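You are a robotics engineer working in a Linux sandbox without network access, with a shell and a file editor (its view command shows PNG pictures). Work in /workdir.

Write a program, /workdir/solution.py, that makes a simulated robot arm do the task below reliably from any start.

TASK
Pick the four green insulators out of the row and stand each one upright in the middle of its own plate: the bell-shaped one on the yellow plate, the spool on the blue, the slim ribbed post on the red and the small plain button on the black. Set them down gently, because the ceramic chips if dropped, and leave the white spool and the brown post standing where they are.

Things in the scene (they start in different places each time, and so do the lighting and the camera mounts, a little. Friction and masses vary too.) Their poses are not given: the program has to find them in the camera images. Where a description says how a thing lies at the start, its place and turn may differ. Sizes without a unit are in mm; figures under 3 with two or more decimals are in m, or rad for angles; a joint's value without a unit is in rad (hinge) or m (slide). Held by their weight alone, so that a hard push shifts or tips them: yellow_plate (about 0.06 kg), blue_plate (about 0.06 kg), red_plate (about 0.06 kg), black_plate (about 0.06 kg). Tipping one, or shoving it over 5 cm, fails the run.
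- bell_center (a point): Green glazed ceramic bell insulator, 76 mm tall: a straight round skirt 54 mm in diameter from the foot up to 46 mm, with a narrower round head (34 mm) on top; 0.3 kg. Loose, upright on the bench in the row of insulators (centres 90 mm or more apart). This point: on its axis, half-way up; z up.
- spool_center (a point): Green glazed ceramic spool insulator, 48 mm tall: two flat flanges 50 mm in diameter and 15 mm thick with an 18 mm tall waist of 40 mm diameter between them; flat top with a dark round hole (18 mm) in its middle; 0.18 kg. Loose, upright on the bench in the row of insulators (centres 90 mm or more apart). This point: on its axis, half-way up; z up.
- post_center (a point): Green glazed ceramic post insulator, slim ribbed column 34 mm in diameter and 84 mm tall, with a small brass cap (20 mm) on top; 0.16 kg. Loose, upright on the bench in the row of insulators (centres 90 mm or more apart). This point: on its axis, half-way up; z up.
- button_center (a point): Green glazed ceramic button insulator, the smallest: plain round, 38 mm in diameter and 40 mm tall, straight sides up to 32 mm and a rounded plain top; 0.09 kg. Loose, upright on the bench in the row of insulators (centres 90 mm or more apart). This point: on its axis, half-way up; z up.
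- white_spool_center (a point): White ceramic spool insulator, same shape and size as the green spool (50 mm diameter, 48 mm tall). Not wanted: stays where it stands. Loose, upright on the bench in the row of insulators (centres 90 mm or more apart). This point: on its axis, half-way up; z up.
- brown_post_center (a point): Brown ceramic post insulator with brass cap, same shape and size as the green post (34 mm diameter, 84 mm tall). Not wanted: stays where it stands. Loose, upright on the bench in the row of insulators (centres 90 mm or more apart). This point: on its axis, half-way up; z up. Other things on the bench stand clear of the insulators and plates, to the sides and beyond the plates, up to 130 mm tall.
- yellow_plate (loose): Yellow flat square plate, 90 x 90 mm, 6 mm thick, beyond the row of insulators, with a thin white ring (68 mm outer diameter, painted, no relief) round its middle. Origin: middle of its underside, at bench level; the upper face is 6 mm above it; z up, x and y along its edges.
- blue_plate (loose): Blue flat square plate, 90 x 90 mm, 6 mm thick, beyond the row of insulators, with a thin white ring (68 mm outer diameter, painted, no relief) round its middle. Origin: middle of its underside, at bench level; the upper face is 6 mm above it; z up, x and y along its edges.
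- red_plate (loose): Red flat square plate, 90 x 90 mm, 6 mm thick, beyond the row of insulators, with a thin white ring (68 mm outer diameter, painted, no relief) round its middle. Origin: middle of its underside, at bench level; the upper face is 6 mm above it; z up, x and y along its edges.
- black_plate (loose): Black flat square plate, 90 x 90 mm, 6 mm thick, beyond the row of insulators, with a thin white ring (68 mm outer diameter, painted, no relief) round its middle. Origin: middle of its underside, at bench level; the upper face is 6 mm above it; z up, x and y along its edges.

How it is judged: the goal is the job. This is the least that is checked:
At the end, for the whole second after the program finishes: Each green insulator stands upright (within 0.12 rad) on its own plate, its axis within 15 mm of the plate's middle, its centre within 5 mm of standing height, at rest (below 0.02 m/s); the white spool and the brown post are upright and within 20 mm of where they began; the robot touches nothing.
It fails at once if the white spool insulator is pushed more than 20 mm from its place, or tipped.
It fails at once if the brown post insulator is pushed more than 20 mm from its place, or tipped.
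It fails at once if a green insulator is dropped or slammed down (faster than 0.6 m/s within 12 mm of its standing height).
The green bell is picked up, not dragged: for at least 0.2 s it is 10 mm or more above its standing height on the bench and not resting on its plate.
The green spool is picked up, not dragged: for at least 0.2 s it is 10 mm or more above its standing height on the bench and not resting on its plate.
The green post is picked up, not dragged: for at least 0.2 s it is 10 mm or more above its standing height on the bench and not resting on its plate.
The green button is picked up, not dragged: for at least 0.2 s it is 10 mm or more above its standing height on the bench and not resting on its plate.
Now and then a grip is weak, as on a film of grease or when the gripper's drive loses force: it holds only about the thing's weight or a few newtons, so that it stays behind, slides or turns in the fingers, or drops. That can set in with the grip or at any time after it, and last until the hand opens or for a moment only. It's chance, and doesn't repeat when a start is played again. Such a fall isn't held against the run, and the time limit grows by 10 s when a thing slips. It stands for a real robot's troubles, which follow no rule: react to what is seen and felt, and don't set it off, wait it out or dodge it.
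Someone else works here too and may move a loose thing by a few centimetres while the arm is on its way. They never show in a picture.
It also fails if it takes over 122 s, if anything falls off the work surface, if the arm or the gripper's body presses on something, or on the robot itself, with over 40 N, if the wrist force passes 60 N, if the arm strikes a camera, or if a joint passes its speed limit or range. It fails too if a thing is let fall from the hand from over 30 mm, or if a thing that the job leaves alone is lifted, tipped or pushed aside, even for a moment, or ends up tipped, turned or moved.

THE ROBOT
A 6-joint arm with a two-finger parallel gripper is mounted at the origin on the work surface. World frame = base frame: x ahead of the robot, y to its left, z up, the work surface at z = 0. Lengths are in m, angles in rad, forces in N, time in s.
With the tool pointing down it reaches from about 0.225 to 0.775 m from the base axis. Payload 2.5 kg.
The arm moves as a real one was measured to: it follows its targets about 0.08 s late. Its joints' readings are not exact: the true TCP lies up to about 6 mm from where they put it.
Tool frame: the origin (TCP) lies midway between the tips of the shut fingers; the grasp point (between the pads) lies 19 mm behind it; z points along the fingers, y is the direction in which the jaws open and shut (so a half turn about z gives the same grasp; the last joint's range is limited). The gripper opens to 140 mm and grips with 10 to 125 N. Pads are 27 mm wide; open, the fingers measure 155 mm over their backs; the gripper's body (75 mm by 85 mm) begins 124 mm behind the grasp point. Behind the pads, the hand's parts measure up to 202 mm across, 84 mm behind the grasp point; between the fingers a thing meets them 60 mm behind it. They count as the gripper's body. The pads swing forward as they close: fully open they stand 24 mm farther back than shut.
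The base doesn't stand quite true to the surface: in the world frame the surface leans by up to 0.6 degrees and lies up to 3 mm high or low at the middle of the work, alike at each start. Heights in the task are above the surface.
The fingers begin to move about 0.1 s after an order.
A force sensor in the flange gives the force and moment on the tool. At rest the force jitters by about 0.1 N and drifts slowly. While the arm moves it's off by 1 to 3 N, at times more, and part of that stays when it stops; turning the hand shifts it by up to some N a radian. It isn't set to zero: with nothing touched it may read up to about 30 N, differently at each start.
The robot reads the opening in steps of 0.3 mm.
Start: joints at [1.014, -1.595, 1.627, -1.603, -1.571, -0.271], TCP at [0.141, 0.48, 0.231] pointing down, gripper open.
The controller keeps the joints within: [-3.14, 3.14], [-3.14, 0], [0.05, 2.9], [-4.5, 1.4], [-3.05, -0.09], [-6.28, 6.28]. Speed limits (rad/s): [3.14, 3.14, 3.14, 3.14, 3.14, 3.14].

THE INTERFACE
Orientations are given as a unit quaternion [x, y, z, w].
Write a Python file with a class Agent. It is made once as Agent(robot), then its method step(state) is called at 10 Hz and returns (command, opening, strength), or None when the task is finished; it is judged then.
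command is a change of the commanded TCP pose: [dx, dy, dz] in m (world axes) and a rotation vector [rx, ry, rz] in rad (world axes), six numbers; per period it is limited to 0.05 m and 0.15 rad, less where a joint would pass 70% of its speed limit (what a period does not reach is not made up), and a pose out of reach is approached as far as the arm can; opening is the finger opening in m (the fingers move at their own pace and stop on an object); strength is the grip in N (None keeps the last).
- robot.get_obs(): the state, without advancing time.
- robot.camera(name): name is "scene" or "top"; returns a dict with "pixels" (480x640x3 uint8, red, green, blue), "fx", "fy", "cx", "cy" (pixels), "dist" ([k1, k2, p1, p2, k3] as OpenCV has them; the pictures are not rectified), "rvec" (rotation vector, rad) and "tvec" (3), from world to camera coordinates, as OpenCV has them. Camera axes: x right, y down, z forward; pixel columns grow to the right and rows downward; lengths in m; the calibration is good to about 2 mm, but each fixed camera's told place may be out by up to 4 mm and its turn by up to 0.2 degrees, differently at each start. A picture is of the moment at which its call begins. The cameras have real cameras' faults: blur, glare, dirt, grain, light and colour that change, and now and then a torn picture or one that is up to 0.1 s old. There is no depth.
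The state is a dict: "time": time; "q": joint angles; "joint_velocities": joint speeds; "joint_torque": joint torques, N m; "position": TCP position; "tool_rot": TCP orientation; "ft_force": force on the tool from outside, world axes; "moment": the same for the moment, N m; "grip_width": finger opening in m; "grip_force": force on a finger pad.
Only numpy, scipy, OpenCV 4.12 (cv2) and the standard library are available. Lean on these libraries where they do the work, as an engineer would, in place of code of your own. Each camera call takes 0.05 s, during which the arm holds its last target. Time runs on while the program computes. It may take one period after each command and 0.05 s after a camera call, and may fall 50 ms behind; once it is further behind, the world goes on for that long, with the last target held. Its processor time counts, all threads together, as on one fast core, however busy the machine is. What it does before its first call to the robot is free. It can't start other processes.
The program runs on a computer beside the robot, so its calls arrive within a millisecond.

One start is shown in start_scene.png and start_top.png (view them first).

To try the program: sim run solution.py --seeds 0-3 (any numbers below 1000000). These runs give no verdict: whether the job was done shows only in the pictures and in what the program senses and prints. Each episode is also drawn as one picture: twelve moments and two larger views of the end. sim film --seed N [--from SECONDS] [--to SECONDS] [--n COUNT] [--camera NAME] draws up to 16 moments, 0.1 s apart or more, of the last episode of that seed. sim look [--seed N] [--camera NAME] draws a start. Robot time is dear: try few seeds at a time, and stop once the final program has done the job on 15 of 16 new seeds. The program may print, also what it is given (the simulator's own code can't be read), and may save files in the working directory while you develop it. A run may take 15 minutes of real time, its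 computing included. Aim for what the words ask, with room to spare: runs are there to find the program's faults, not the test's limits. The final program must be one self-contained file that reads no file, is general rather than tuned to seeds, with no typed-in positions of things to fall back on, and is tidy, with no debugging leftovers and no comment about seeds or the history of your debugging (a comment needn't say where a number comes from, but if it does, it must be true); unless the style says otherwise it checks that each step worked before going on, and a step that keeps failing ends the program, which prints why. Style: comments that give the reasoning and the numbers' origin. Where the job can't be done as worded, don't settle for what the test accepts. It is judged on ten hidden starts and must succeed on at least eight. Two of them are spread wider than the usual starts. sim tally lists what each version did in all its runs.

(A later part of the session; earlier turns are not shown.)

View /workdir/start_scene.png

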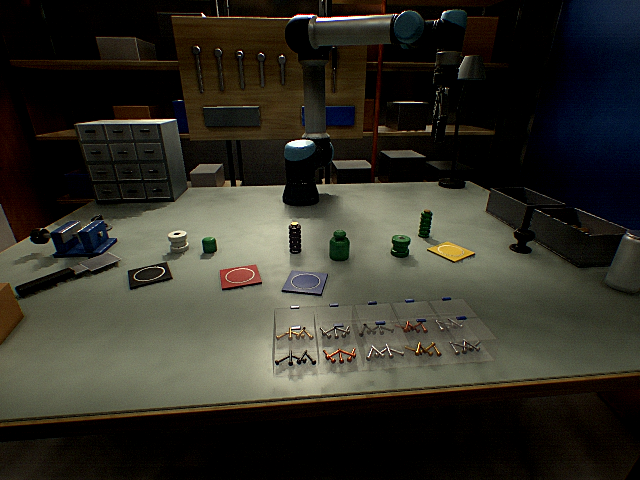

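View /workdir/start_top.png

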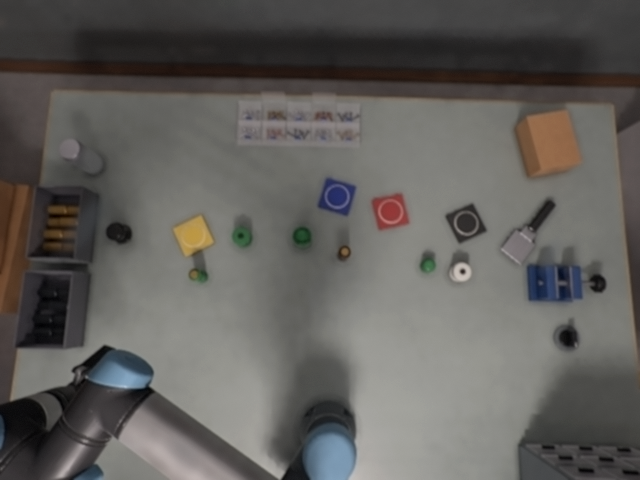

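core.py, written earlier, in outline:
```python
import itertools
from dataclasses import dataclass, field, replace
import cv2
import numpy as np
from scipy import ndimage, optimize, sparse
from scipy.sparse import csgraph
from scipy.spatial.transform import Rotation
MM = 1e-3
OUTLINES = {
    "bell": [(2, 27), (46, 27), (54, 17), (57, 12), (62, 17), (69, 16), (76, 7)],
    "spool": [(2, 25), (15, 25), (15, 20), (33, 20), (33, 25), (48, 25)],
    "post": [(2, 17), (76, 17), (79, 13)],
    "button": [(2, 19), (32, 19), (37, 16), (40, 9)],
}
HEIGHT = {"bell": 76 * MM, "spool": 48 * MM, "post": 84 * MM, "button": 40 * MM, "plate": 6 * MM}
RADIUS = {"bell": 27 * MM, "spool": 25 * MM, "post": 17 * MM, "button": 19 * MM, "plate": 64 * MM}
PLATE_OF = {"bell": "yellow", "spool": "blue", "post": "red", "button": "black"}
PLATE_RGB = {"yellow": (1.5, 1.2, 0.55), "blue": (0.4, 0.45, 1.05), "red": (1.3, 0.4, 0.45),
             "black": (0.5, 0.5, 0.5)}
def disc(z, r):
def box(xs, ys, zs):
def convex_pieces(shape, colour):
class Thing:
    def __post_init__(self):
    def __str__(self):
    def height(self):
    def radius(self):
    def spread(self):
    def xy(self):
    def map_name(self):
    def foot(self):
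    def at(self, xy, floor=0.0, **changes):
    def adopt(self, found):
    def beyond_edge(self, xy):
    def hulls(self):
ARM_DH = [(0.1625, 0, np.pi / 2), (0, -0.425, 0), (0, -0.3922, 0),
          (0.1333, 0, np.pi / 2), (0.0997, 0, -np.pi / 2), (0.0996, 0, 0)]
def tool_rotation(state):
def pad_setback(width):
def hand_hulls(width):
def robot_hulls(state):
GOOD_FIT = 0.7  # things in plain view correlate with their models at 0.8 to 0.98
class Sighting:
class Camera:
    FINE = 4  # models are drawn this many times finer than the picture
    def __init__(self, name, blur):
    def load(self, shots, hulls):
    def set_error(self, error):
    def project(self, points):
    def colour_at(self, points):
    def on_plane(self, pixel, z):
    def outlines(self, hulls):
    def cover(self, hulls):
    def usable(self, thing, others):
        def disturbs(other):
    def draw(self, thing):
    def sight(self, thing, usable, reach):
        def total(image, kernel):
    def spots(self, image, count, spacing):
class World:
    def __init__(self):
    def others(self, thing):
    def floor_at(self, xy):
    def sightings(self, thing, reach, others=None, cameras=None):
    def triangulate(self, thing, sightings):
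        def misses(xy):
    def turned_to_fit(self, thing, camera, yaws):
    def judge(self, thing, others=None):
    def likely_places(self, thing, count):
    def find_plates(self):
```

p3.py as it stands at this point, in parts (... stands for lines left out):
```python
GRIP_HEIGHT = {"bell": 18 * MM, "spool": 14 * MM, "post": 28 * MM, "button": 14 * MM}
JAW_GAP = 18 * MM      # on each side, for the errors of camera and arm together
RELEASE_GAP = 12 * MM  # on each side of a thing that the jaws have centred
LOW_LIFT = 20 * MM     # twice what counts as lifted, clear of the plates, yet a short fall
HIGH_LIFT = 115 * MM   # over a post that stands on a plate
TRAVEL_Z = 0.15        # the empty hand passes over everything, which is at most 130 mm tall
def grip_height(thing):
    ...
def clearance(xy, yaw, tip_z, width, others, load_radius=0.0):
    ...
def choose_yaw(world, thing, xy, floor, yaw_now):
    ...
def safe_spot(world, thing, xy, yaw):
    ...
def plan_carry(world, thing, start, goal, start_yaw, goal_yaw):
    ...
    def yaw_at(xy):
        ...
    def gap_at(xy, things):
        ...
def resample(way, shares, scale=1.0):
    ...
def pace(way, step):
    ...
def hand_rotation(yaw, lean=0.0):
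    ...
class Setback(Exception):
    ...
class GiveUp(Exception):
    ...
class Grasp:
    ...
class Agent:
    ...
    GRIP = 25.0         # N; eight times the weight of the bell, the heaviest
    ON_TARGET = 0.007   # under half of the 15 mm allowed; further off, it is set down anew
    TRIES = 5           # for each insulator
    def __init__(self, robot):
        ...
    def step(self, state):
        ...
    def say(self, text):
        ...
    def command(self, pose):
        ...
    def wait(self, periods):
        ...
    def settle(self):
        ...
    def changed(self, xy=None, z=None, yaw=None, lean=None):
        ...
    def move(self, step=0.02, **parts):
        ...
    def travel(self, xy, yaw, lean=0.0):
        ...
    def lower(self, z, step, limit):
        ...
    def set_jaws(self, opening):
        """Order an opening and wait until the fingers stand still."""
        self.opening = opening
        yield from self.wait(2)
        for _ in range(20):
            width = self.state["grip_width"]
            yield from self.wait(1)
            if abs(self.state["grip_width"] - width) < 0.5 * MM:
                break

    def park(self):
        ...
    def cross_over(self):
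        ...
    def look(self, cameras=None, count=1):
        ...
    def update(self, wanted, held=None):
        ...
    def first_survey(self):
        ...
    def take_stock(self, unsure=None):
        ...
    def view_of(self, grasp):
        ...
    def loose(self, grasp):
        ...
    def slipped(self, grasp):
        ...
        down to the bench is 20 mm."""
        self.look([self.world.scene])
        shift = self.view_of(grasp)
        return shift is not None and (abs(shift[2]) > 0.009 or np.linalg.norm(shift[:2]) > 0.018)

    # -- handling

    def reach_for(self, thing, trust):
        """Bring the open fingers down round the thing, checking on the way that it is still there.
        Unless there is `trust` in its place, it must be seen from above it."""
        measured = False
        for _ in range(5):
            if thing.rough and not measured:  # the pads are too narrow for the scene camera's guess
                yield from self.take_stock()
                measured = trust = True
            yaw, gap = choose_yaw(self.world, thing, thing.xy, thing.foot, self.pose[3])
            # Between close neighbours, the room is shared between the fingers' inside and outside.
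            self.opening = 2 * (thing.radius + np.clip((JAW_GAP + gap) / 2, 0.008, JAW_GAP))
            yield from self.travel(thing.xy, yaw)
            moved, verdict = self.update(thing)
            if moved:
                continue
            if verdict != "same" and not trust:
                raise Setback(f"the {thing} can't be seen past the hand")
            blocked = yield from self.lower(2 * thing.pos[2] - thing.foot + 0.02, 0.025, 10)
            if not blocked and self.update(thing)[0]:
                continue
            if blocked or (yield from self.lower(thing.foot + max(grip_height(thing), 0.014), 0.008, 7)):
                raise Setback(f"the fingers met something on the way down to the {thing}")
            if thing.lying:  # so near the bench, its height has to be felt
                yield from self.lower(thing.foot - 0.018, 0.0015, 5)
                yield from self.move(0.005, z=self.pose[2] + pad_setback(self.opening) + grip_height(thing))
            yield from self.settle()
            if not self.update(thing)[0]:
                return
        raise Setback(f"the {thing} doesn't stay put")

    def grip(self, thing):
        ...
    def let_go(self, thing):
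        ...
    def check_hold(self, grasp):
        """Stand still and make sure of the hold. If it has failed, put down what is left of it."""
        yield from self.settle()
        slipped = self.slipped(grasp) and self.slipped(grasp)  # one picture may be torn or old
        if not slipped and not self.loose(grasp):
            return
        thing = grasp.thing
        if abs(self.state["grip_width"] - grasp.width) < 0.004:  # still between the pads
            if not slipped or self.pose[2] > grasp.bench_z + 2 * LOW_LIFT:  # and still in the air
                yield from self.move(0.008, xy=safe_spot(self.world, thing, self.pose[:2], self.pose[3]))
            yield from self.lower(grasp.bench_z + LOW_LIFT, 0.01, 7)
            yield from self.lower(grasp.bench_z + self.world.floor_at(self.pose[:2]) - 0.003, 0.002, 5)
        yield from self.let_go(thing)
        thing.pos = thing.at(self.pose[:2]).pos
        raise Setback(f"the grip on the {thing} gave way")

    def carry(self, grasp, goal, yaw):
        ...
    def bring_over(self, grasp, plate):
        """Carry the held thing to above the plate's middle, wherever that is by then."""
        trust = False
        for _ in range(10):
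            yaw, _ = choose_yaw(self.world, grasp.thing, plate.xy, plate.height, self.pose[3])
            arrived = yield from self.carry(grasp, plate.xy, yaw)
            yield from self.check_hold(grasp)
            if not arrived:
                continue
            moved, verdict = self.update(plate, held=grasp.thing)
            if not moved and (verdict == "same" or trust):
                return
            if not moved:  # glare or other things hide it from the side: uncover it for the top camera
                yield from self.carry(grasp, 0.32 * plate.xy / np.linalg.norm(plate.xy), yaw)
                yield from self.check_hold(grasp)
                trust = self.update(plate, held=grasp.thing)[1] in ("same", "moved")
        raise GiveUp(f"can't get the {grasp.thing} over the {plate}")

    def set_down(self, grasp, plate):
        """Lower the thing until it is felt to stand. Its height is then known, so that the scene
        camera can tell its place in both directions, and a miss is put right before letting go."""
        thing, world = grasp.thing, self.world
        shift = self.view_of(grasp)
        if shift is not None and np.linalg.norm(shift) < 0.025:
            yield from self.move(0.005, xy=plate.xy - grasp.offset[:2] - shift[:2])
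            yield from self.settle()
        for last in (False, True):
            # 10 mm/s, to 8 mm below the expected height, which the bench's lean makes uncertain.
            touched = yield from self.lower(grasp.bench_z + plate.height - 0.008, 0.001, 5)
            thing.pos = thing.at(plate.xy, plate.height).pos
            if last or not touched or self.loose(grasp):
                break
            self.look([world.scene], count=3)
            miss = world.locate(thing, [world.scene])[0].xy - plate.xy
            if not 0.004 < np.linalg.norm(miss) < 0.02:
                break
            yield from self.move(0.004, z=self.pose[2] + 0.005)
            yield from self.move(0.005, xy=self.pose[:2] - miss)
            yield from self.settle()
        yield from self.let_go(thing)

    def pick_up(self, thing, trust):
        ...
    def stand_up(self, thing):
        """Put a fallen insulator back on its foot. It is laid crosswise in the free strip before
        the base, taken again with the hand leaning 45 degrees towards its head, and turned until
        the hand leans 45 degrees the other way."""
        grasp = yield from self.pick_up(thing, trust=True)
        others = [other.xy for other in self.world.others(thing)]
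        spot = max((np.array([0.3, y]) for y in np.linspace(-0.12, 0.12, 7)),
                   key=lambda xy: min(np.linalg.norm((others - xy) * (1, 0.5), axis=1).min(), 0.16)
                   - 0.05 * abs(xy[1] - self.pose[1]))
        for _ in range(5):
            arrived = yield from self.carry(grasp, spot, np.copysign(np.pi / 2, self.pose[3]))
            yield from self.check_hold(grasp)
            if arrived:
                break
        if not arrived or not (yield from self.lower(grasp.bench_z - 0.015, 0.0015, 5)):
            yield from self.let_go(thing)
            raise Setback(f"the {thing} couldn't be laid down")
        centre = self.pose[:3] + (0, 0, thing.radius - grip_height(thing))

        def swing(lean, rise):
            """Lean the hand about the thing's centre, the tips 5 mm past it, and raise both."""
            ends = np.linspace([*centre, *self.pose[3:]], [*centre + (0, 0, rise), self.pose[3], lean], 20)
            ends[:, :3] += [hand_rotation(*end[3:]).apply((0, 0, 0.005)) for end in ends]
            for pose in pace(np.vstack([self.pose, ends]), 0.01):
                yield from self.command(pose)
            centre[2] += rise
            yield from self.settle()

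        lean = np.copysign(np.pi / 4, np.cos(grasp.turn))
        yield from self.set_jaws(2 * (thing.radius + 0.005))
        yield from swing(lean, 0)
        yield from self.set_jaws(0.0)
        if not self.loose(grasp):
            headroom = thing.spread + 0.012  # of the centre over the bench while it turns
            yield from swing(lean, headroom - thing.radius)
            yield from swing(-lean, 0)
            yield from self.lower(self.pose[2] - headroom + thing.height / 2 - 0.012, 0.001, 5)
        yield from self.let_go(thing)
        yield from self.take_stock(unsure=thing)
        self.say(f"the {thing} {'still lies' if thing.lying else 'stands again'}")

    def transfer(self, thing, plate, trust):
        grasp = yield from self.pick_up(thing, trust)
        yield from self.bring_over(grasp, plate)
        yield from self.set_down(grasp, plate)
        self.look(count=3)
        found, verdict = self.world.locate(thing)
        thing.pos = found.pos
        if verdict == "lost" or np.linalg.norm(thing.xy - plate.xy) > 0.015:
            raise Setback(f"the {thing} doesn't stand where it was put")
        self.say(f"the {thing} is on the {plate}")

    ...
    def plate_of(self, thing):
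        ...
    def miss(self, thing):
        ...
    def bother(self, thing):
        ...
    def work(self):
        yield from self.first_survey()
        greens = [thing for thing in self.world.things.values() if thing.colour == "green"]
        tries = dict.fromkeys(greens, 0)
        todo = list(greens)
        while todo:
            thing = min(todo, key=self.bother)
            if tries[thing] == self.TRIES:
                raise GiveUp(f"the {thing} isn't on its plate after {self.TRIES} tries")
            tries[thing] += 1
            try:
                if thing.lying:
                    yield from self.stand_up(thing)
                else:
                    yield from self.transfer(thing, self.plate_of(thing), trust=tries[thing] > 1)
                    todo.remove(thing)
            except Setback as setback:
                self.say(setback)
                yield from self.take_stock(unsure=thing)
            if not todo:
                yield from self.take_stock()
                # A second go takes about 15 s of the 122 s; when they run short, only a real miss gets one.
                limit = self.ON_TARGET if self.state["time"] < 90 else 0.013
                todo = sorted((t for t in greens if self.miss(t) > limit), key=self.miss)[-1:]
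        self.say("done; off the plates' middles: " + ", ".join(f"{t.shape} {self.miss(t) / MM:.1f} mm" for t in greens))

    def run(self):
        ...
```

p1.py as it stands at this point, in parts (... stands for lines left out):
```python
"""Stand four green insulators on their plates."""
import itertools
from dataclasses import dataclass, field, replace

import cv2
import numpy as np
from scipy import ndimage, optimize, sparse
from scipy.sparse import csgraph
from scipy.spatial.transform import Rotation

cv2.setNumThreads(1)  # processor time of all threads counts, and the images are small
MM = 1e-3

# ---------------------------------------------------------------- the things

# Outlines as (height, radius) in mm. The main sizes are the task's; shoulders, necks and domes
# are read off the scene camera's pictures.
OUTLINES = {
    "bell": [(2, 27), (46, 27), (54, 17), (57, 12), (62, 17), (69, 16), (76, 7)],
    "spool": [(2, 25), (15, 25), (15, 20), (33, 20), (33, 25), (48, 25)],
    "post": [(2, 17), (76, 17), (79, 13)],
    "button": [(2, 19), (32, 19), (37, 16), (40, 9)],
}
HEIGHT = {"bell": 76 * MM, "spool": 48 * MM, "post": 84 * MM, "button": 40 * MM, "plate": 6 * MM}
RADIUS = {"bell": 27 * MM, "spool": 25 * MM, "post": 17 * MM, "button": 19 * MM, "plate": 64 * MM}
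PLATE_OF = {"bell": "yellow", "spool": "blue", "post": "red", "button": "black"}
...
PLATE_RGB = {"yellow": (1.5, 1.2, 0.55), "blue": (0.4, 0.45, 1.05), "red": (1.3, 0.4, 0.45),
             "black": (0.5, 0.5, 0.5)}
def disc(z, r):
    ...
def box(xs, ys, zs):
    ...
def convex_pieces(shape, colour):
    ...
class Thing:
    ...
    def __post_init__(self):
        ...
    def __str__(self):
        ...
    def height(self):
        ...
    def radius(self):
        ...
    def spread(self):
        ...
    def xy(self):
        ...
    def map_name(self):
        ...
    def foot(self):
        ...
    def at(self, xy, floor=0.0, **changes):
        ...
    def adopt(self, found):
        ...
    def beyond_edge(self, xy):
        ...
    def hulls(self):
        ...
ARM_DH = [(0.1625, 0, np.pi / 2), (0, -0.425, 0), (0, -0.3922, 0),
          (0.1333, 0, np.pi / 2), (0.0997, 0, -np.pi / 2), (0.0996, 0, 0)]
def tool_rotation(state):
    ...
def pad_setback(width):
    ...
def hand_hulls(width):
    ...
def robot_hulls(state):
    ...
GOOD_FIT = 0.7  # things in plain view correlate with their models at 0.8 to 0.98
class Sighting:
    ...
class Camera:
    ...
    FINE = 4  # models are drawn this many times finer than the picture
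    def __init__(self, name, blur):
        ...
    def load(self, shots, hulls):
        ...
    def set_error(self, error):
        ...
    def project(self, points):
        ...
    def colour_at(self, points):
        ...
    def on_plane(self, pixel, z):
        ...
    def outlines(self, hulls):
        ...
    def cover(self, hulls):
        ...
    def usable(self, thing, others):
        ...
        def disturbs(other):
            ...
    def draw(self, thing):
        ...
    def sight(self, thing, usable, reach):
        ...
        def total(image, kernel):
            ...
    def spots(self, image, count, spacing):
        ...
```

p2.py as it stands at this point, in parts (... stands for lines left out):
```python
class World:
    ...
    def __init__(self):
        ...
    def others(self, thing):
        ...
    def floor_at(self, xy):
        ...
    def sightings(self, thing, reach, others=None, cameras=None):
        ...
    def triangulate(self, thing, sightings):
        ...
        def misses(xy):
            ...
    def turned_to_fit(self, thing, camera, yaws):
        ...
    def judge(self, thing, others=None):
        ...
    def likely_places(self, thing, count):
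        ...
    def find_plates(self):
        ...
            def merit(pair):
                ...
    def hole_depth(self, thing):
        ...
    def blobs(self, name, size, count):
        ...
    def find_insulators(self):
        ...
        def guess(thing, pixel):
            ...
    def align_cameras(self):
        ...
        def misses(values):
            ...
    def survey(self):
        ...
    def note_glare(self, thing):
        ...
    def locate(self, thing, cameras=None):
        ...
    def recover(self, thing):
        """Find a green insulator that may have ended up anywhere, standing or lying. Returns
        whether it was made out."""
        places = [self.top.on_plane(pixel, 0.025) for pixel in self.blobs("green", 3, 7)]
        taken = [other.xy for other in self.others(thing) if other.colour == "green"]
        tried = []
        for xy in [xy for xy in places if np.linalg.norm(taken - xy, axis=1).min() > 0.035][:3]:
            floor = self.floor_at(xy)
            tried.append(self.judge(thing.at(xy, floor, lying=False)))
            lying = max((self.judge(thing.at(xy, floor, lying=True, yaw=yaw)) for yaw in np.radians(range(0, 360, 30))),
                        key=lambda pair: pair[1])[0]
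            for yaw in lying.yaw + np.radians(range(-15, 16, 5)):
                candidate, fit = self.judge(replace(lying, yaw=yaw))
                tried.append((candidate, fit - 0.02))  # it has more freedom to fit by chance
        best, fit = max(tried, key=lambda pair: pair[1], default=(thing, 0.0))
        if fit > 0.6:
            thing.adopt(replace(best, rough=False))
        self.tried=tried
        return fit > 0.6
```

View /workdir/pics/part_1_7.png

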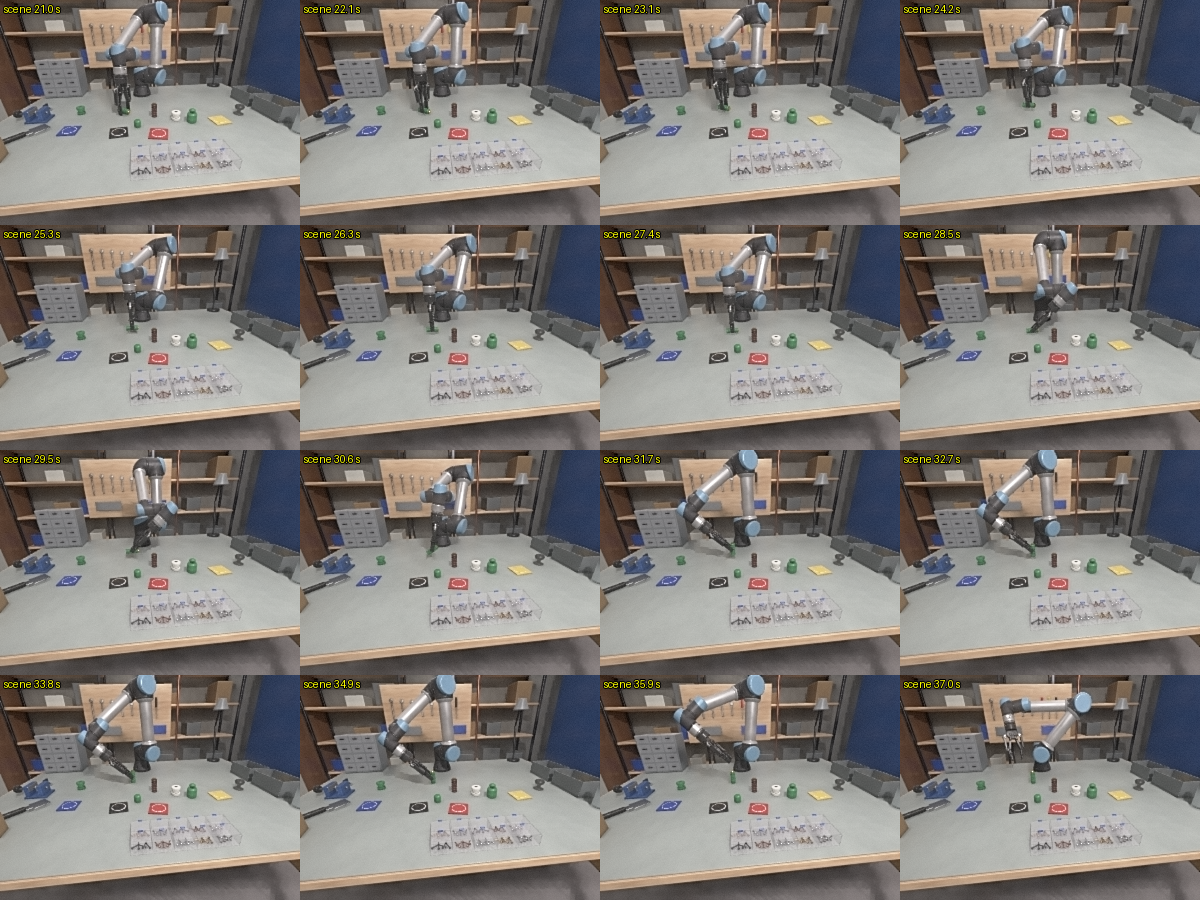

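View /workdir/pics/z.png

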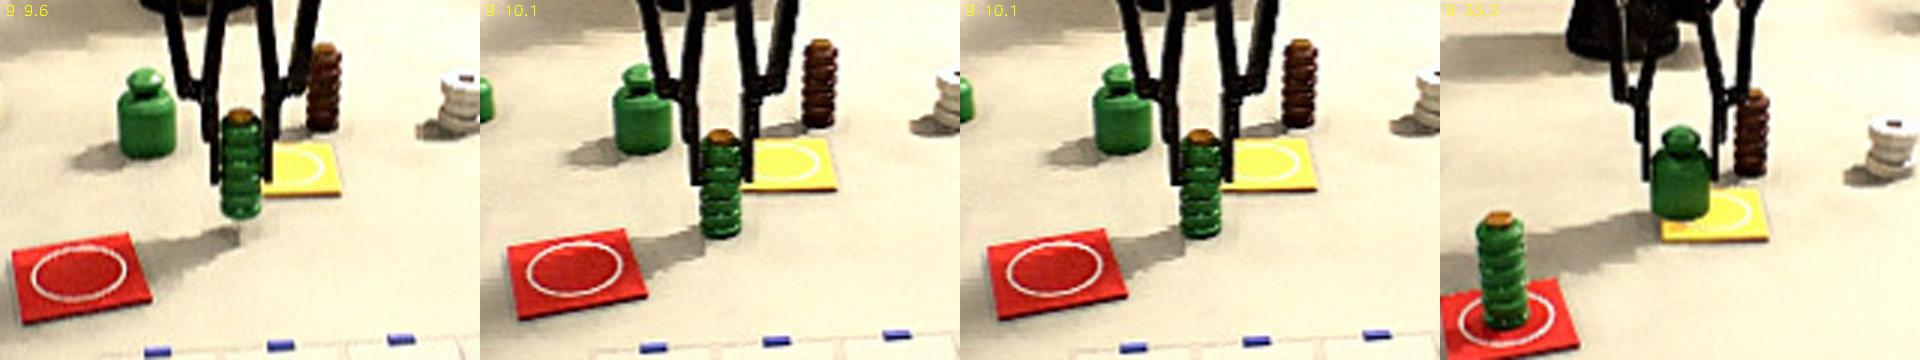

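```bash
cd /workdir; python3 - <<'E'
def sub(s,a,b):
    assert s.count(a)==1,(s.count(a),a); return s.replace(a,b)
c=open('p3.py').read()
c=sub(c,'''            blocked = yield from self.lower(2 * thing.pos[2] - thing.foot + 0.02, 0.025, 10)
            if not blocked and self.update(thing)[0]:
                continue
            if blocked or (yield from self.lower(thing.foot + max(grip_height(thing), 0.014), 0.008, 7)):
                raise Setback(f"the fingers met something on the way down to the {thing}")
            if thing.lying:  # so near the bench, its height has to be felt
                yield from self.lower(thing.foot - 0.018, 0.0015, 5)
''','''            yield from self.descend(thing, 2 * thing.pos[2] - thing.foot + 0.02, 0.025)
            moved, second_verdict = self.update(thing)
            if moved:
                continue
            sure = second_verdict == "same" or (verdict, second_verdict) == ("same", "hidden")
            tip_z = thing.foot + (0.014 - pad_setback(self.opening) if thing.lying else grip_height(thing))
            yield from self.descend(thing, tip_z, 0.008 if sure else self.FEEL)
            if thing.lying:  # so near the bench, its height has to be felt, and bare fingers are stiffer
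                yield from self.lower(tip_z - 0.026, self.FEEL / 2, 4)
''')
c=sub(c,'''    def reach_for(''','''    def descend(self, thing, z, step):
        if (yield from self.lower(z, step, 8)):
            raise Setback(f"the fingers met something on the way down to the {thing}")

    def reach_for(''')
c=sub(c,'''    TRIES = 5 ''','''    FEEL = 0.001        # m a period; at this pace a held insulator meets the bench with 10 to 15 N
    TOUCH = 5.0         # N; above the 1 to 3 N by which the sensor is off in motion
    TRIES = 5 ''')
c=sub(c,"- 0.003, 0.002, 5)","- 0.003, self.FEEL, self.TOUCH)")
c=sub(c,"grasp.bench_z - 0.015, 0.0015, 5)","grasp.bench_z - 0.015, self.FEEL, self.TOUCH)")
c=sub(c,"- 0.012, 0.001, 5)","- 0.015, self.FEEL, self.TOUCH)")
c=sub(c,"- 0.008, 0.001, 5)","- 0.008, self.FEEL, self.TOUCH)")
c=sub(c,"self.FEEL / 2, 4)","self.FEEL / 2, self.TOUCH)")
c=sub(c,"# 10 mm/s, to 8 mm below the expected height, which the bench's lean makes uncertain.","# Up to 8 mm below the expected height, which the bench's lean makes uncertain. A\n            # slippery grip passes on too little force to feel, but ends on the plate all the same.")
c=sub(c,"np.linspace(-0.12, 0.12, 7)","np.linspace(-0.08, 0.08, 5)")
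c=sub(c,"        for _ in range(10):\n            yaw, _","        for _ in range(20):\n            yaw, _")
c=sub(c,'''                yield from self.take_stock(unsure=thing)
            if not todo''','''                yield from self.take_stock(unsure=thing)
                if self.miss(thing) < self.ON_TARGET:
                    todo.remove(thing)
            if not todo''')
c=sub(c,'''        if verdict == "lost" or np.linalg''','''        if verdict == "lost" or np.linalg''')
open('p3.py','w').write(c)
a=open('p1.py').read()
a=sub(a,'''"""Stand four green insulators on their plates."""''','''"""Stand the four green insulators on their plates.

Seeing: each thing is drawn from its known shape and correlated with colour maps of both cameras'
pictures. The blurred top camera gives the places; the sharp scene camera keeps watch while the arm
hides them from above.

Handling: an insulator is gripped from above, carried round the others just over the bench, and
lowered until it is felt to stand. The hold is watched all the way, and the result is measured.
"""''')
a=sub(a,'''# are read off the scene camera's pictures.''','''# are estimated from the scene camera's pictures, in which the lowest 2 mm are too dark to show colour.''')
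open('p1.py','w').write(a)
E
cat p1.py p2.py p3.py | grep -v "self.tried=tried" > solution.py; cat solution.py | sed -n '300,$p' | head -420; awk 'length>120' solution.py
```

```bash
cd /workdir; cat p1.py p2.py p3.py > core.py; cat > t2.py <<'E'
import pickle
from core import *
st={'q':np.array([ 1.013688, -1.594512,  1.627236, -1.603488, -1.5708  , -0.271344]),'position':np.array([0.14095512, 0.47971134, 0.23118574]),'tool_rot':np.array([ 8.00590677e-01,  5.99211622e-01, 0,0]),'grip_width':.14}
for s in range(12):
    d=pickle.load(open(f'data/s{s}.pkl','rb'))
    w=World()
    w.scene.load([x[1] for x in d[0::2][:3]],robot_hulls(st)); w.top.load([x[1] for x in d[1::2][:3]],robot_hulls(st))
    w.survey(); o=f'{s} '
    for name,gs in (('white spool',w.likely_places(Thing("spool","white"),8)),('brown post',[Thing('post','brown').at(w.top.on_plane(p,.042)) for p in w.blobs('red',2,20)])):
        r=[w.judge(g) for g in gs]; t=w.things[name]
        o+=name+' true %.2f (rank %d) false %.2f | '%(*max((f,-i) for i,(x,f) in enumerate(r)),max(f for x,f in r if np.linalg.norm(x.xy-t.xy)>.03))
    gs=w.likely_places(Thing("plate","black"),8); o+='plates '+' '.join('%.2f'%w.turned_to_fit(g,w.top,np.radians(range(0,90,15)))[1] for g in gs)
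    o+=' green '+' '.join('%.2f'%max(w.judge(Thing(sh,'green').at(w.top.on_plane(p,.03)),[])[1] for sh in OUTLINES) for p in w.blobs('green',3,7))
    print(o)
E
python3 t2.py
```

```text
        shift = np.c_[np.eye(2), pad - corner]
        picture, mask = (cv2.warpAffine(image, shift, tuple(size), flags=cv2.INTER_NEAREST).astype(np.float32)
                         for image in (self.maps[thing.map_name], usable))

        def total(image, kernel):
            return cv2.matchTemplate(mask * image, support * kernel, cv2.TM_CCORR).astype(float)

        count = np.maximum(total(1, 1), 1)
        sum_p, sum_t = total(picture, 1), total(1, template)
        # A floor of 0.01 on the picture's spread keeps bare bench from matching by chance.
        var_p = np.maximum(total(picture ** 2, 1) - sum_p ** 2 / count, 0) + count * 0.01 ** 2
        var_t = np.maximum(total(1, template ** 2) - sum_t ** 2 / count, 1e-3)
        fit = (total(picture, template) - sum_p * sum_t / count) / np.sqrt(var_p * var_t)
        share = var_t / (support.sum() * template[support > 0].var())
        # A glimpse is enough to confirm a thing at its place, but not to find it somewhere else.
        away = np.hypot(*(np.indices(share.shape) - pad))
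        inner = np.where(share > np.where(away < 3, 0.25, 0.4), fit, -1)[1:-1, 1:-1]
        if inner.max() == -1 or (share[pad, pad] < 0.4 and inner.max() < GOOD_FIT):
            return None
        row, col = np.add(np.unravel_index(inner.argmax(), inner.shape), 1)

        # A paraboloid through the peak gives its place between pixels, and how sharp it is.
        near = fit[row - 1:row + 2, col - 1:col + 2]
        slope = np.array([near[1, 2] - near[1, 0], near[2, 1] - near[0, 1]]) / 2
        cross = (near[0, 2] + near[2, 0] - near[0, 0] - near[2, 2]) / 4
        bend = np.array([[2 * near[1, 1] - near[1, 0] - near[1, 2], cross],
                         [cross, 2 * near[1, 1] - near[0, 1] - near[2, 1]]])
        values, vectors = np.linalg.eigh(bend)
        values = np.clip(values, 1e-3, 0.06)
        step = np.clip(vectors @ (vectors.T @ slope / values), -1, 1)
        weight = np.sqrt(20 * values * share[row, col] / max(1 - near[1, 1], 0.08))[:, None] * vectors.T
        pixel = self.project(thing.pos) + (col - pad, row - pad) + step
        return Sighting(pixel, near[1, 1], share[row, col], weight)

    def spots(self, image, count, spacing):
        """Pixels of the highest peaks of `image` that lie within the arm's reach."""
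        peaks = (image == ndimage.maximum_filter(image, spacing)) & (self.robot_mask == 0) & (image > 0)
        found = []
        for row, col in sorted(zip(*np.nonzero(peaks)), key=lambda peak: -image[peak]):
            x, y = self.on_plane((col, row), 0.03)
            if x > 0 and 0.2 < np.hypot(x, y) < 0.82:
                found.append((col, row))
                if len(found) == count:
                    break
        return found


class World:
    """What is known of the things on the bench."""

    def __init__(self):
        self.top, self.scene = Camera("top", blur=1.5), Camera("scene", blur=0.8)
        self.cameras = (self.top, self.scene)
        self.things = {}

    def others(self, thing):
        return [other for name, other in self.things.items() if name != str(thing)]

    def floor_at(self, xy):
        """Height of what an insulator at `xy` stands on."""
        on_plate = any(thing.shape == "plate" and thing.beyond_edge(xy) < 0 for thing in self.things.values())
        return HEIGHT["plate"] * on_plate

    def sightings(self, thing, reach, others=None, cameras=None):
        others = self.others(thing) if others is None else others
        cameras = [camera for camera in cameras or self.cameras  # from the side, white is much like bench
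                   if camera is self.top or thing.colour != "white"]
        found = {camera: camera.sight(thing, camera.usable(thing, others), reach) for camera in cameras}
        return {camera: seen for camera, seen in found.items() if seen}

    def triangulate(self, thing, sightings):
        """The thing moved, at its height, to where the sightings put it."""
        glare = {self.top: (0, 0), self.scene: thing.glare}

        def misses(xy):
            seen = [s.weight @ (camera.project([*xy, thing.pos[2]]) - s.pixel + glare[camera])
                    for camera, s in sightings.items()]
            return np.concatenate([*seen, (xy - thing.xy) / 0.03])
        return replace(thing, pos=np.r_[optimize.least_squares(misses, thing.xy, method="lm").x, thing.pos[2]])

    def turned_to_fit(self, thing, camera, yaws):
        """The thing at the yaw, and place nearby, that suit the camera's picture best, and the fit."""
        usable = camera.usable(thing, self.others(thing))
        best, best_fit = thing, -1.0
        for yaw in yaws:
            turned = replace(thing, yaw=yaw)
            seen = camera.sight(turned, usable, 0.015)
            if seen and seen.fit > best_fit:
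                best_fit = seen.fit
                best = replace(turned, pos=np.r_[camera.on_plane(seen.pixel, thing.pos[2]), thing.pos[2]])
        return best, best_fit

    def judge(self, thing, others=None):
        """Try the thing near a guess from the top camera: (its place, the fit in both cameras)."""
        others = self.others(thing) if others is None else others
        seen = self.top.sight(thing, self.top.usable(thing, others), 0.02)
        if not seen:
            return thing, 0.0
        thing = thing.at(self.top.on_plane(seen.pixel, thing.pos[2]), thing.foot)
        views = self.sightings(thing, 0.008, others).values()
        fit = sum(s.fit * s.share for s in views) / max(sum(s.share for s in views), 1e-6)
        if str(thing) == "green spool" and not thing.lying:  # much like the bell, but for its hole
            fit += np.clip(self.hole_depth(thing) - 0.1, -0.15, 0.05)
        return thing, fit

    def likely_places(self, thing, count):
        """Copies of the thing at the places where the top picture is most like it, at any yaw."""
        top = self.top
        thing = thing.at(top.place[:2])
        template, _, corner = top.draw(thing)
        centre, size = top.project(thing.pos) - corner, template.shape[::-1]
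        template = np.mean([cv2.warpAffine(template, cv2.getRotationMatrix2D(tuple(centre), angle, 1), size)
                            for angle in range(0, 90, 15)], axis=0)
        (left, above), (right, below) = centre.round().astype(int), size - centre.round().astype(int) - 1
        picture = cv2.copyMakeBorder(top.maps[thing.map_name], above, below, left, right, cv2.BORDER_REPLICATE)
        response = cv2.matchTemplate(picture, template, cv2.TM_CCOEFF_NORMED)
        return [thing.at(top.on_plane(pixel, thing.height)) for pixel in top.spots(response, count, 21)]

    def find_plates(self):
        """Find the square outlines first, then tell them apart by the colour within the ring."""
        guesses = self.likely_places(Thing("plate", "black"), 8) + self.likely_places(Thing("plate", "yellow"), 4)
        tried = [self.turned_to_fit(guess, self.top, np.radians(range(0, 90, 15))) for guess in guesses]
        fits = {}
        for colour, wanted in PLATE_RGB.items():
            def merit(pair):
                plate, fit = pair
                rgb = self.top.colour_at(disc(0, 20) + plate.pos)
                return fit - 2 * np.linalg.norm(rgb / rgb.sum() - np.divide(wanted, sum(wanted)))
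            best, _ = max(tried, key=merit)
            tried = [pair for pair in tried if np.linalg.norm(pair[0].xy - best.xy) > 0.06]
            plate = Thing("plate", colour, best.pos)
            self.things[str(plate)], fits[str(plate)] = self.turned_to_fit(
                plate, self.top, best.yaw + np.radians([-6, -3, 0, 3, 6]))
        return fits

    def hole_depth(self, thing):
        """How much darker the middle of the thing's top is than its rim, seen from above."""
        middle, rim = (self.top.colour_at(disc(thing.height / 2 / MM, r) + thing.pos)[1] for r in (3, 17))
        return 1 - middle / rim

    def blobs(self, name, size, count):
        """Places (pixels) where a colour map of the top camera has a blob of about `size` px."""
        image = self.top.maps[name]
        return self.top.spots(cv2.GaussianBlur(image, (0, 0), size) - cv2.GaussianBlur(image, (0, 0), 3 * size),
                              count, 15)

    def find_insulators(self):
        """Try each shape on each likely blob, and keep the assignment that fits best."""
        def guess(thing, pixel):
            return thing.at(self.top.on_plane(pixel, thing.height / 2))

        greens = [Thing(shape, "green") for shape in OUTLINES]
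        pixels = self.blobs("green", 3, 7)
        for _ in range(2):  # the second round knows which hides which from the scene camera
            known = [t for t in self.things.values() if t.shape != "plate"]
            tried = []
            for pixel in pixels:
                here = self.top.on_plane(pixel, 0.03)
                others = [t for t in known if np.linalg.norm(t.xy - here) > 0.04]
                tried.append([self.judge(guess(thing, pixel), others) for thing in greens])
            rows, cols = optimize.linear_sum_assignment([[fit for _, fit in row] for row in tried], maximize=True)
            chosen = [tried[row][col] for row, col in zip(rows, cols)]
            pixels = [pixels[row] for row in rows]
            self.things.update({str(thing): thing for thing, _ in chosen})
        for guesses in (self.likely_places(Thing("spool", "white"), 8),
                        [guess(Thing("post", "brown"), pixel) for pixel in self.blobs("red", 2, 20)]):
            chosen.append(max(map(self.judge, guesses), key=lambda pair: pair[1]))
            self.things[str(guesses[0])] = chosen[-1][0]
        return {str(thing): fit for thing, fit in chosen}

    def align_cameras(self):
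        """Adjust both cameras' mounts and all places together, until the cameras agree."""
        things = list(self.things.values())
        seen = [(index, camera, s) for index, thing in enumerate(things)
                for camera, s in self.sightings(thing, 0.015).items() if s.fit > GOOD_FIT]
        # About half the task's bounds on the mounts; the bench's height and lean act like a
        # further shift and turn of both cameras.
        spread = np.tile([np.radians(0.12)] * 3 + [2.5 * MM] * 3, 2)
        start = np.array([thing.pos for thing in things])

        def misses(values):
            for camera, error in zip(self.cameras, (values[:12] * spread).reshape(2, 6)):
                camera.set_error(error)
            moves = values[12:].reshape(-1, 2)
            points = start + np.c_[moves * MM, np.zeros(len(things))]
            pixels = {camera: camera.project(points) for camera in self.cameras}
            return np.concatenate([*(s.weight @ (pixels[camera][index] - s.pixel) for index, camera, s in seen),
                                   values[:12], moves.ravel() / 30])

        values = optimize.least_squares(misses, np.zeros(12 + 2 * len(things)), loss="soft_l1", ftol=1e-3).x
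        misses(values)  # leaves the cameras at the solution
        for thing, move in zip(things, values[12:].reshape(-1, 2)):
            thing.pos = thing.pos + np.r_[move * MM, 0]

    def survey(self):
        """Find everything from scratch. Returns the names of the things that weren't made out."""
        self.things = {}
        fits = self.find_plates() | self.find_insulators()
        missing = [name for name, fit in fits.items() if fit < 0.55]
        if not missing:
            self.align_cameras()
            for thing in self.things.values():
                self.note_glare(thing)
        return missing

    def note_glare(self, thing):
        """With its place well known, note how far off the scene camera sees the thing, so that
        this isn't taken for a move later."""
        seen = self.sightings(thing, 0.008, cameras=[self.scene]).get(self.scene)
        good = seen and seen.fit > GOOD_FIT and seen.share > 0.7
        thing.glare = np.clip(seen.pixel - self.scene.project(thing.pos), -2, 2) if good else (0, 0)

    def locate(self, thing, cameras=None):
        """Where the thing is now: (a copy of it there, verdict). The verdict is "same" within the
        cameras' scatter, "moved", "hidden", or "lost" if it should be in sight and isn't."""
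        scatter = 0.015 if thing.colour in ("white", "brown") else 0.007
        for reach in (0.012, 0.08):
            seen = self.sightings(thing, reach, cameras=cameras)
            good = {camera: s for camera, s in seen.items() if s.fit > GOOD_FIT}
            if good:
                found = self.triangulate(thing, good)
                found.rough = self.top not in good or good[self.top].share < 0.6
                if np.linalg.norm(found.xy - thing.xy) < scatter:
                    return found, "same"
        if not good:
            return thing, "lost" if seen else "hidden"
        if thing.shape == "plate":
            camera = max(good, key=lambda camera: good[camera].share)
            found.yaw = self.turned_to_fit(found, camera, thing.yaw + np.radians(range(-24, 25, 8)))[0].yaw
        elif thing.foot < 0.01:
            found = found.at(found.xy, self.floor_at(found.xy))
        return self.triangulate(found, self.sightings(found, 0.012, cameras=list(good))), "moved"

    def recover(self, thing):
        """Find a green insulator that may have ended up anywhere, standing or lying. Returns
        whether it was made out."""
        places = [self.top.on_plane(pixel, 0.025) for pixel in self.blobs("green", 3, 7)]
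        taken = [other.xy for other in self.others(thing) if other.colour == "green"]
        tried = []
        for xy in [xy for xy in places if np.linalg.norm(taken - xy, axis=1).min() > 0.035][:3]:
            floor = self.floor_at(xy)
            tried.append(self.judge(thing.at(xy, floor, lying=False)))
            lying = max((self.judge(thing.at(xy, floor, lying=True, yaw=yaw)) for yaw in np.radians(range(0, 360, 30))),
                        key=lambda pair: pair[1])[0]
            for yaw in lying.yaw + np.radians(range(-15, 16, 5)):
                candidate, fit = self.judge(replace(lying, yaw=yaw))
                tried.append((candidate, fit - 0.02))  # it has more freedom to fit by chance
        best, fit = max(tried, key=lambda pair: pair[1], default=(thing, 0.0))
        if fit > 0.6:
            thing.adopt(replace(best, rough=False))
        return fit > 0.6


# ---------------------------------------------------------------- planning

# Height of the fingertips over an insulator's foot. 14 mm keeps them off the bench through the
# arm's 6 mm and the bench's 3 mm of error and its lean; the tall post is held higher, so that its
# cap stays well short of the knuckles, 79 mm behind the tips.
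GRIP_HEIGHT = {"bell": 18 * MM, "spool": 14 * MM, "post": 28 * MM, "button": 14 * MM}
JAW_GAP = 18 * MM      # on each side, for the errors of camera and arm together
RELEASE_GAP = 12 * MM  # on each side of a thing that the jaws have centred
LOW_LIFT = 20 * MM     # twice what counts as lifted, clear of the plates, yet a short fall
HIGH_LIFT = 115 * MM   # over a post that stands on a plate
TRAVEL_Z = 0.15        # the empty hand passes over everything, which is at most 130 mm tall


def grip_height(thing):
    """A lying insulator is held just below its axis."""
    return thing.radius - 10 * MM if thing.lying else GRIP_HEIGHT[thing.shape]


def clearance(xy, yaw, tip_z, width, others, load_radius=0.0):
    """Least level gap between the insulators `others` and the hand with its load. `xy` (..., 2)
    and `yaw` (...) may be arrays; yaw is that of the tool's x axis."""
    gap = np.full(np.broadcast(np.asarray(xy)[..., 0], yaw).shape, 1.0)
    for other in others:
        if other.shape == "plate":
            continue
        d = other.xy - xy
        across = np.abs(d[..., 0] * np.cos(yaw) + d[..., 1] * np.sin(yaw))
        along = np.abs(d[..., 1] * np.cos(yaw) - d[..., 0] * np.sin(yaw))
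        # The fingers widen from pad to knuckle (see hand_hulls); 8 mm allow for height errors.
        overlap = other.pos[2] + other.height / 2 + 8 * MM - tip_z - pad_setback(width)
        half_length = width / 2 + np.interp(overlap / MM, (45, 65), (10, 33)) * MM
        half_depth = np.interp(overlap / MM, (45, 65), (14, 20)) * MM
        to_hand = np.hypot(np.maximum(across - half_depth, 0), np.maximum(along - half_length, 0))
        gap = np.minimum(gap, np.minimum(to_hand, np.hypot(across, along) - load_radius) - other.spread)
    return gap


def choose_yaw(world, thing, xy, floor, yaw_now):
    """The turn of the hand at `xy` that keeps the open fingers clear of the neighbours and, as far
    as that allows, out of the scene camera's view of the thing. Returns it and its gap."""
    yaws = np.radians(np.arange(-110, 111, 5))
    if thing.lying:  # the jaws have to shut across it
        yaws = np.array([(thing.yaw + np.pi / 2) % np.pi - np.pi / 2])
    gaps = clearance(xy, yaws, floor + grip_height(thing), 2 * (thing.radius + JAW_GAP), world.others(thing))
    sight_line = np.arctan2(*(world.scene.place[:2] - xy)[::-1])
    cost = (np.maximum(0.035 - gaps, 0) / 0.01) ** 2 + 2 * np.sin(yaws - sight_line) ** 2 + 0.3 * np.abs(yaws - yaw_now)
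    return yaws[cost.argmin()], gaps[cost.argmin()]


def safe_spot(world, thing, xy, yaw):
    """The place nearest to `xy` where the held thing can stand clear of the others and not on the
    edge of a plate."""
    spots = xy + np.mgrid[-0.12:0.12:49j, -0.12:0.12:49j].reshape(2, -1).T
    others = world.others(thing)
    bad = clearance(spots, yaw, grip_height(thing), 2 * (thing.radius + RELEASE_GAP), others, thing.spread) < 0.008
    for plate in others:
        if plate.shape == "plate":
            bad |= np.abs(plate.beyond_edge(spots)) < thing.radius + 4 * MM
    return spots[(np.linalg.norm(spots - xy, axis=1) + bad).argmin()]


def plan_carry(world, thing, start, goal, start_yaw, goal_yaw):
    """A way for the held insulator as rows (x, y, lift, yaw, lean).

    The way leads round the others, not over them, so that the ceramic can stay low: if it slips it
    then falls a finger's breadth onto bare bench and stays on its foot. It rises only where it is
    hemmed in."""
    others = world.others(thing)
    cell = 0.01
    grid = np.moveaxis(np.mgrid[0:0.8:cell, -0.75:0.75:cell], 0, -1)

    def yaw_at(xy):
        gone, left = (np.linalg.norm(xy - end, axis=-1) for end in (start, goal))
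        return start_yaw + (goal_yaw - start_yaw) * np.clip(2 * gone / (gone + left + 1e-9) - 0.5, 0, 1)

    def gap_at(xy, things):
        return clearance(xy, yaw_at(xy), LOW_LIFT + grip_height(thing), 2 * thing.radius, things, thing.spread)

    # Unknown things stand to the sides and beyond the plates: keep between the job and the base.
    places = np.array([start, goal, *(other.xy for other in others)])
    corners = np.vstack([places, 0.28 * places / np.linalg.norm(places, axis=1, keepdims=True)])
    inside = np.zeros(grid.shape[:2], np.uint8)
    cv2.fillConvexPoly(inside, cv2.convexHull(np.round((corners - grid[0, 0]) / cell)[:, ::-1].astype(np.int32)), 1)
    reach = np.linalg.norm(grid, axis=-1)
    astray = ndimage.distance_transform_edt(1 - inside) * cell + np.maximum(0.29 - reach, 0) + np.maximum(reach - 0.76, 0)

    gap = gap_at(grid, others)
    cost = 1 + (astray / 0.015) ** 2 + (np.maximum(0.05 - gap, 0) / 0.012) ** 2 + 500 * (gap < 0.012)
    cost += (np.maximum(0.07 - gap_at(grid, [t for t in others if t.colour != "green"]), 0) / 0.03) ** 2
    for plate in others:  # a fall onto a plate's edge could topple the insulator
        if plate.shape == "plate" and np.linalg.norm(plate.xy - goal) > 0.03:
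            cost += 1.5 * (plate.beyond_edge(grid) < thing.spread + 0.008)

    index = np.arange(cost.size).reshape(cost.shape)
    edges = []
    for dx, dy in ((0, 1), (1, 0), (1, 1), (1, -1), (1, 2), (2, 1), (1, -2), (2, -1)):
        a, b = index[2:-2, 2:-2].ravel(), np.roll(index, (-dx, -dy), (0, 1))[2:-2, 2:-2].ravel()
        edges.append((np.hypot(dx, dy) * (cost.flat[a] + cost.flat[b]), a, b))
    lengths, a, b = np.hstack(edges)
    graph = sparse.csr_matrix((lengths, (a.astype(int), b.astype(int))), shape=(cost.size, cost.size))
    first, node = (np.linalg.norm(grid[2:-2, 2:-2] - end, axis=-1).argmin() for end in (start, goal))
    first, node = index[2:-2, 2:-2].flat[[first, node]]
    before = csgraph.dijkstra(graph, directed=False, indices=first, return_predecessors=True)[1]
    way = [goal]
    while (node := before[node]) not in (first, -9999):
        way.append(grid.reshape(-1, 2)[node])
    way = resample(np.array([start, *way[::-1]]), np.linspace(0, 1, 100))
    length = np.linalg.norm(np.diff(way, axis=0), axis=1).sum()
    # Round the grid's corners off over about 15 mm; mirroring the ends keeps them in place.
    way = ndimage.gaussian_filter1d(np.pad(way, ((99, 99), (0, 0)), "reflect", reflect_type="odd"),
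                                    min(20, 1.5 / max(length, 0.01)), axis=0)[99:-99]
    tight = ndimage.binary_dilation(gap_at(way, others) < 0.01, iterations=min(99, int(3 / max(length, 0.01))))
    way = np.c_[way, np.where(tight, HIGH_LIFT, LOW_LIFT), yaw_at(way), np.zeros(len(way))]
    return np.vstack([[*start, LOW_LIFT, start_yaw, 0], way, [*goal, LOW_LIFT, goal_yaw, 0]])


def resample(way, shares, scale=1.0):
    """The points at the given shares of a polyline's length, its axes weighted by `scale`."""
    along = np.r_[0, np.cumsum(np.linalg.norm(np.diff(way, axis=0) * scale, axis=1) + 1e-9)]
    return np.column_stack([np.interp(np.multiply(shares, along[-1]), along, axis) for axis in way.T])


def pace(way, step):
    """Cut a way of poses (x, y, z, yaw, lean) into periods: at most `step` m or 0.12 rad each,
    speeding up and slowing down over three periods."""
    scale = np.array([1, 1, 1, step / 0.12, step / 0.12])
    length = np.linalg.norm(np.diff(way, axis=0) * scale, axis=1).sum()
    ramp = [1, 2, 2, 1] if length > 1.5 * step else [1, 1]
    speeds = np.convolve(np.ones(int(length / step) + 1), ramp)
    return resample(way, np.cumsum(speeds) / speeds.sum(), scale)


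def hand_rotation(yaw, lean=0.0):
    """The tool pointing down, turned by `yaw` and leaning by `lean` about the jaws' axis."""
    return Rotation.from_euler("ZYX", [yaw, lean, np.pi])


# ---------------------------------------------------------------- doing

class Setback(Exception):
    """A step didn't work, and the insulator has to be tried again."""


class GiveUp(Exception):
    """The job can't be finished."""


@dataclass
class Grasp:
    """How an insulator sits in the shut hand."""
    thing: Thing
    offset: np.ndarray   # its centre less the TCP's reading, in world axes
    turn: float          # its yaw less the hand's
    width: float         # the opening's reading
    bench_z: float       # the TCP's reading at which it would stand on the bench


class Agent:
    """Runs the job as a generator that yields one pose change per control period."""
    GRIP = 25.0         # N; eight times the weight of the bell, the heaviest
    ON_TARGET = 0.007   # under half of the 15 mm allowed; further off, it is set down anew
    FEEL = 0.001        # m a period; at this pace a held insulator meets the bench with 10 to 15 N
    TOUCH = 5.0         # N; above the 1 to 3 N by which the sensor is off in motion
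    TRIES = 5           # for each insulator

    def __init__(self, robot):
        self.robot = robot
    astray = ndimage.distance_transform_edt(1 - inside) * cell + np.maximum(0.29 - reach, 0) + np.maximum(reach - 0.76, 0)
```

```text
0 white spool true 0.87 (rank 0) false 0.44 | brown post true 0.79 (rank -4) false 0.32 | plates -1.00 -1.00 -1.00 0.86 0.61 0.56 0.56 0.61 green 0.98 0.96 1.02 0.39 0.40 0.85 0.40
1 white spool true 0.87 (rank 0) false 0.38 | brown post true 0.65 (rank -4) false 0.34 | plates -1.00 -1.00 -1.00 0.93 0.62 0.61 0.53 0.55 green 0.85 0.89 0.96 0.96 0.33 0.45 0.48
2 white spool true 0.73 (rank 0) false 0.47 | brown post true 0.92 (rank -4) false 0.38 | plates -1.00 -1.00 -1.00 0.96 0.61 0.53 0.60 0.64 green 0.90 0.90 0.96 0.97 0.97 0.31 0.41
3 white spool true 0.82 (rank 0) false 0.35 | brown post true 0.89 (rank -4) false 0.34 | plates -1.00 -1.00 -1.00 0.93 0.61 0.62 0.54 0.61 green 0.97 1.01 0.97 0.97 0.42 0.90 0.46
4 white spool true 0.83 (rank 0) false 0.37 | brown post true 0.90 (rank -4) false 0.38 | plates -1.00 -1.00 -1.00 0.96 0.57 0.20 0.63 0.43 green 0.97 0.87 0.92 0.98 0.46 0.30 0.34
5 white spool true 0.81 (rank 0) false 0.42 | brown post true 0.85 (rank -4) false 0.36 | plates -1.00 -1.00 -1.00 0.94 0.46 0.62 0.59 0.64 green 0.81 0.94 0.92 0.97 0.97 0.37 0.40
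6 white spool true 0.87 (rank 0) false 0.39 | brown post true 0.70 (rank -4) false 0.55 | plates -1.00 -1.00 0.95 -1.00 0.60 0.62 0.51 0.62 green 0.81 0.92 0.92 0.97 0.86 0.25 0.35
7 white spool true 0.79 (rank 0) false 0.38 | brown post true 0.93 (rank -4) false 0.37 | plates 0.94 -1.00 -1.00 -1.00 0.56 0.64 0.66 0.56 green 0.98 0.91 0.97 1.02 1.02 0.43 0.34
8 white spool true 0.83 (rank 0) false 0.27 | brown post true 0.93 (rank -4) false 0.27 | plates -1.00 -1.00 0.94 0.60 0.72 -1.00 0.54 0.24 green 0.97 0.81 0.95 0.93 0.40 0.29 0.29
9 white spool true 0.71 (rank 0) false 0.40 | brown post true 0.93 (rank -4) false 0.37 | plates -1.00 -1.00 0.97 -1.00 0.60 0.60 0.57 0.47 green 0.99 0.98 1.03 0.87 0.35 0.37 0.23
10 white spool true 0.90 (rank 0) false 0.27 | brown post true 0.91 (rank -4) false 0.54 | plates -1.00 0.93 -1.00 -1.00 0.58 0.60 0.59 0.63 green 0.97 0.98 0.98 0.84 0.25 0.17 0.22
11 white spool true 0.82 (rank 0) false 0.36 | brown post true 0.88 (rank -4) false 0.35 | plates -1.00 -1.00 -1.00 0.55 0.87 0.58 0.64 0.56 green 0.98 0.92 0.97 0.94 0.31 0.24 0.26
```

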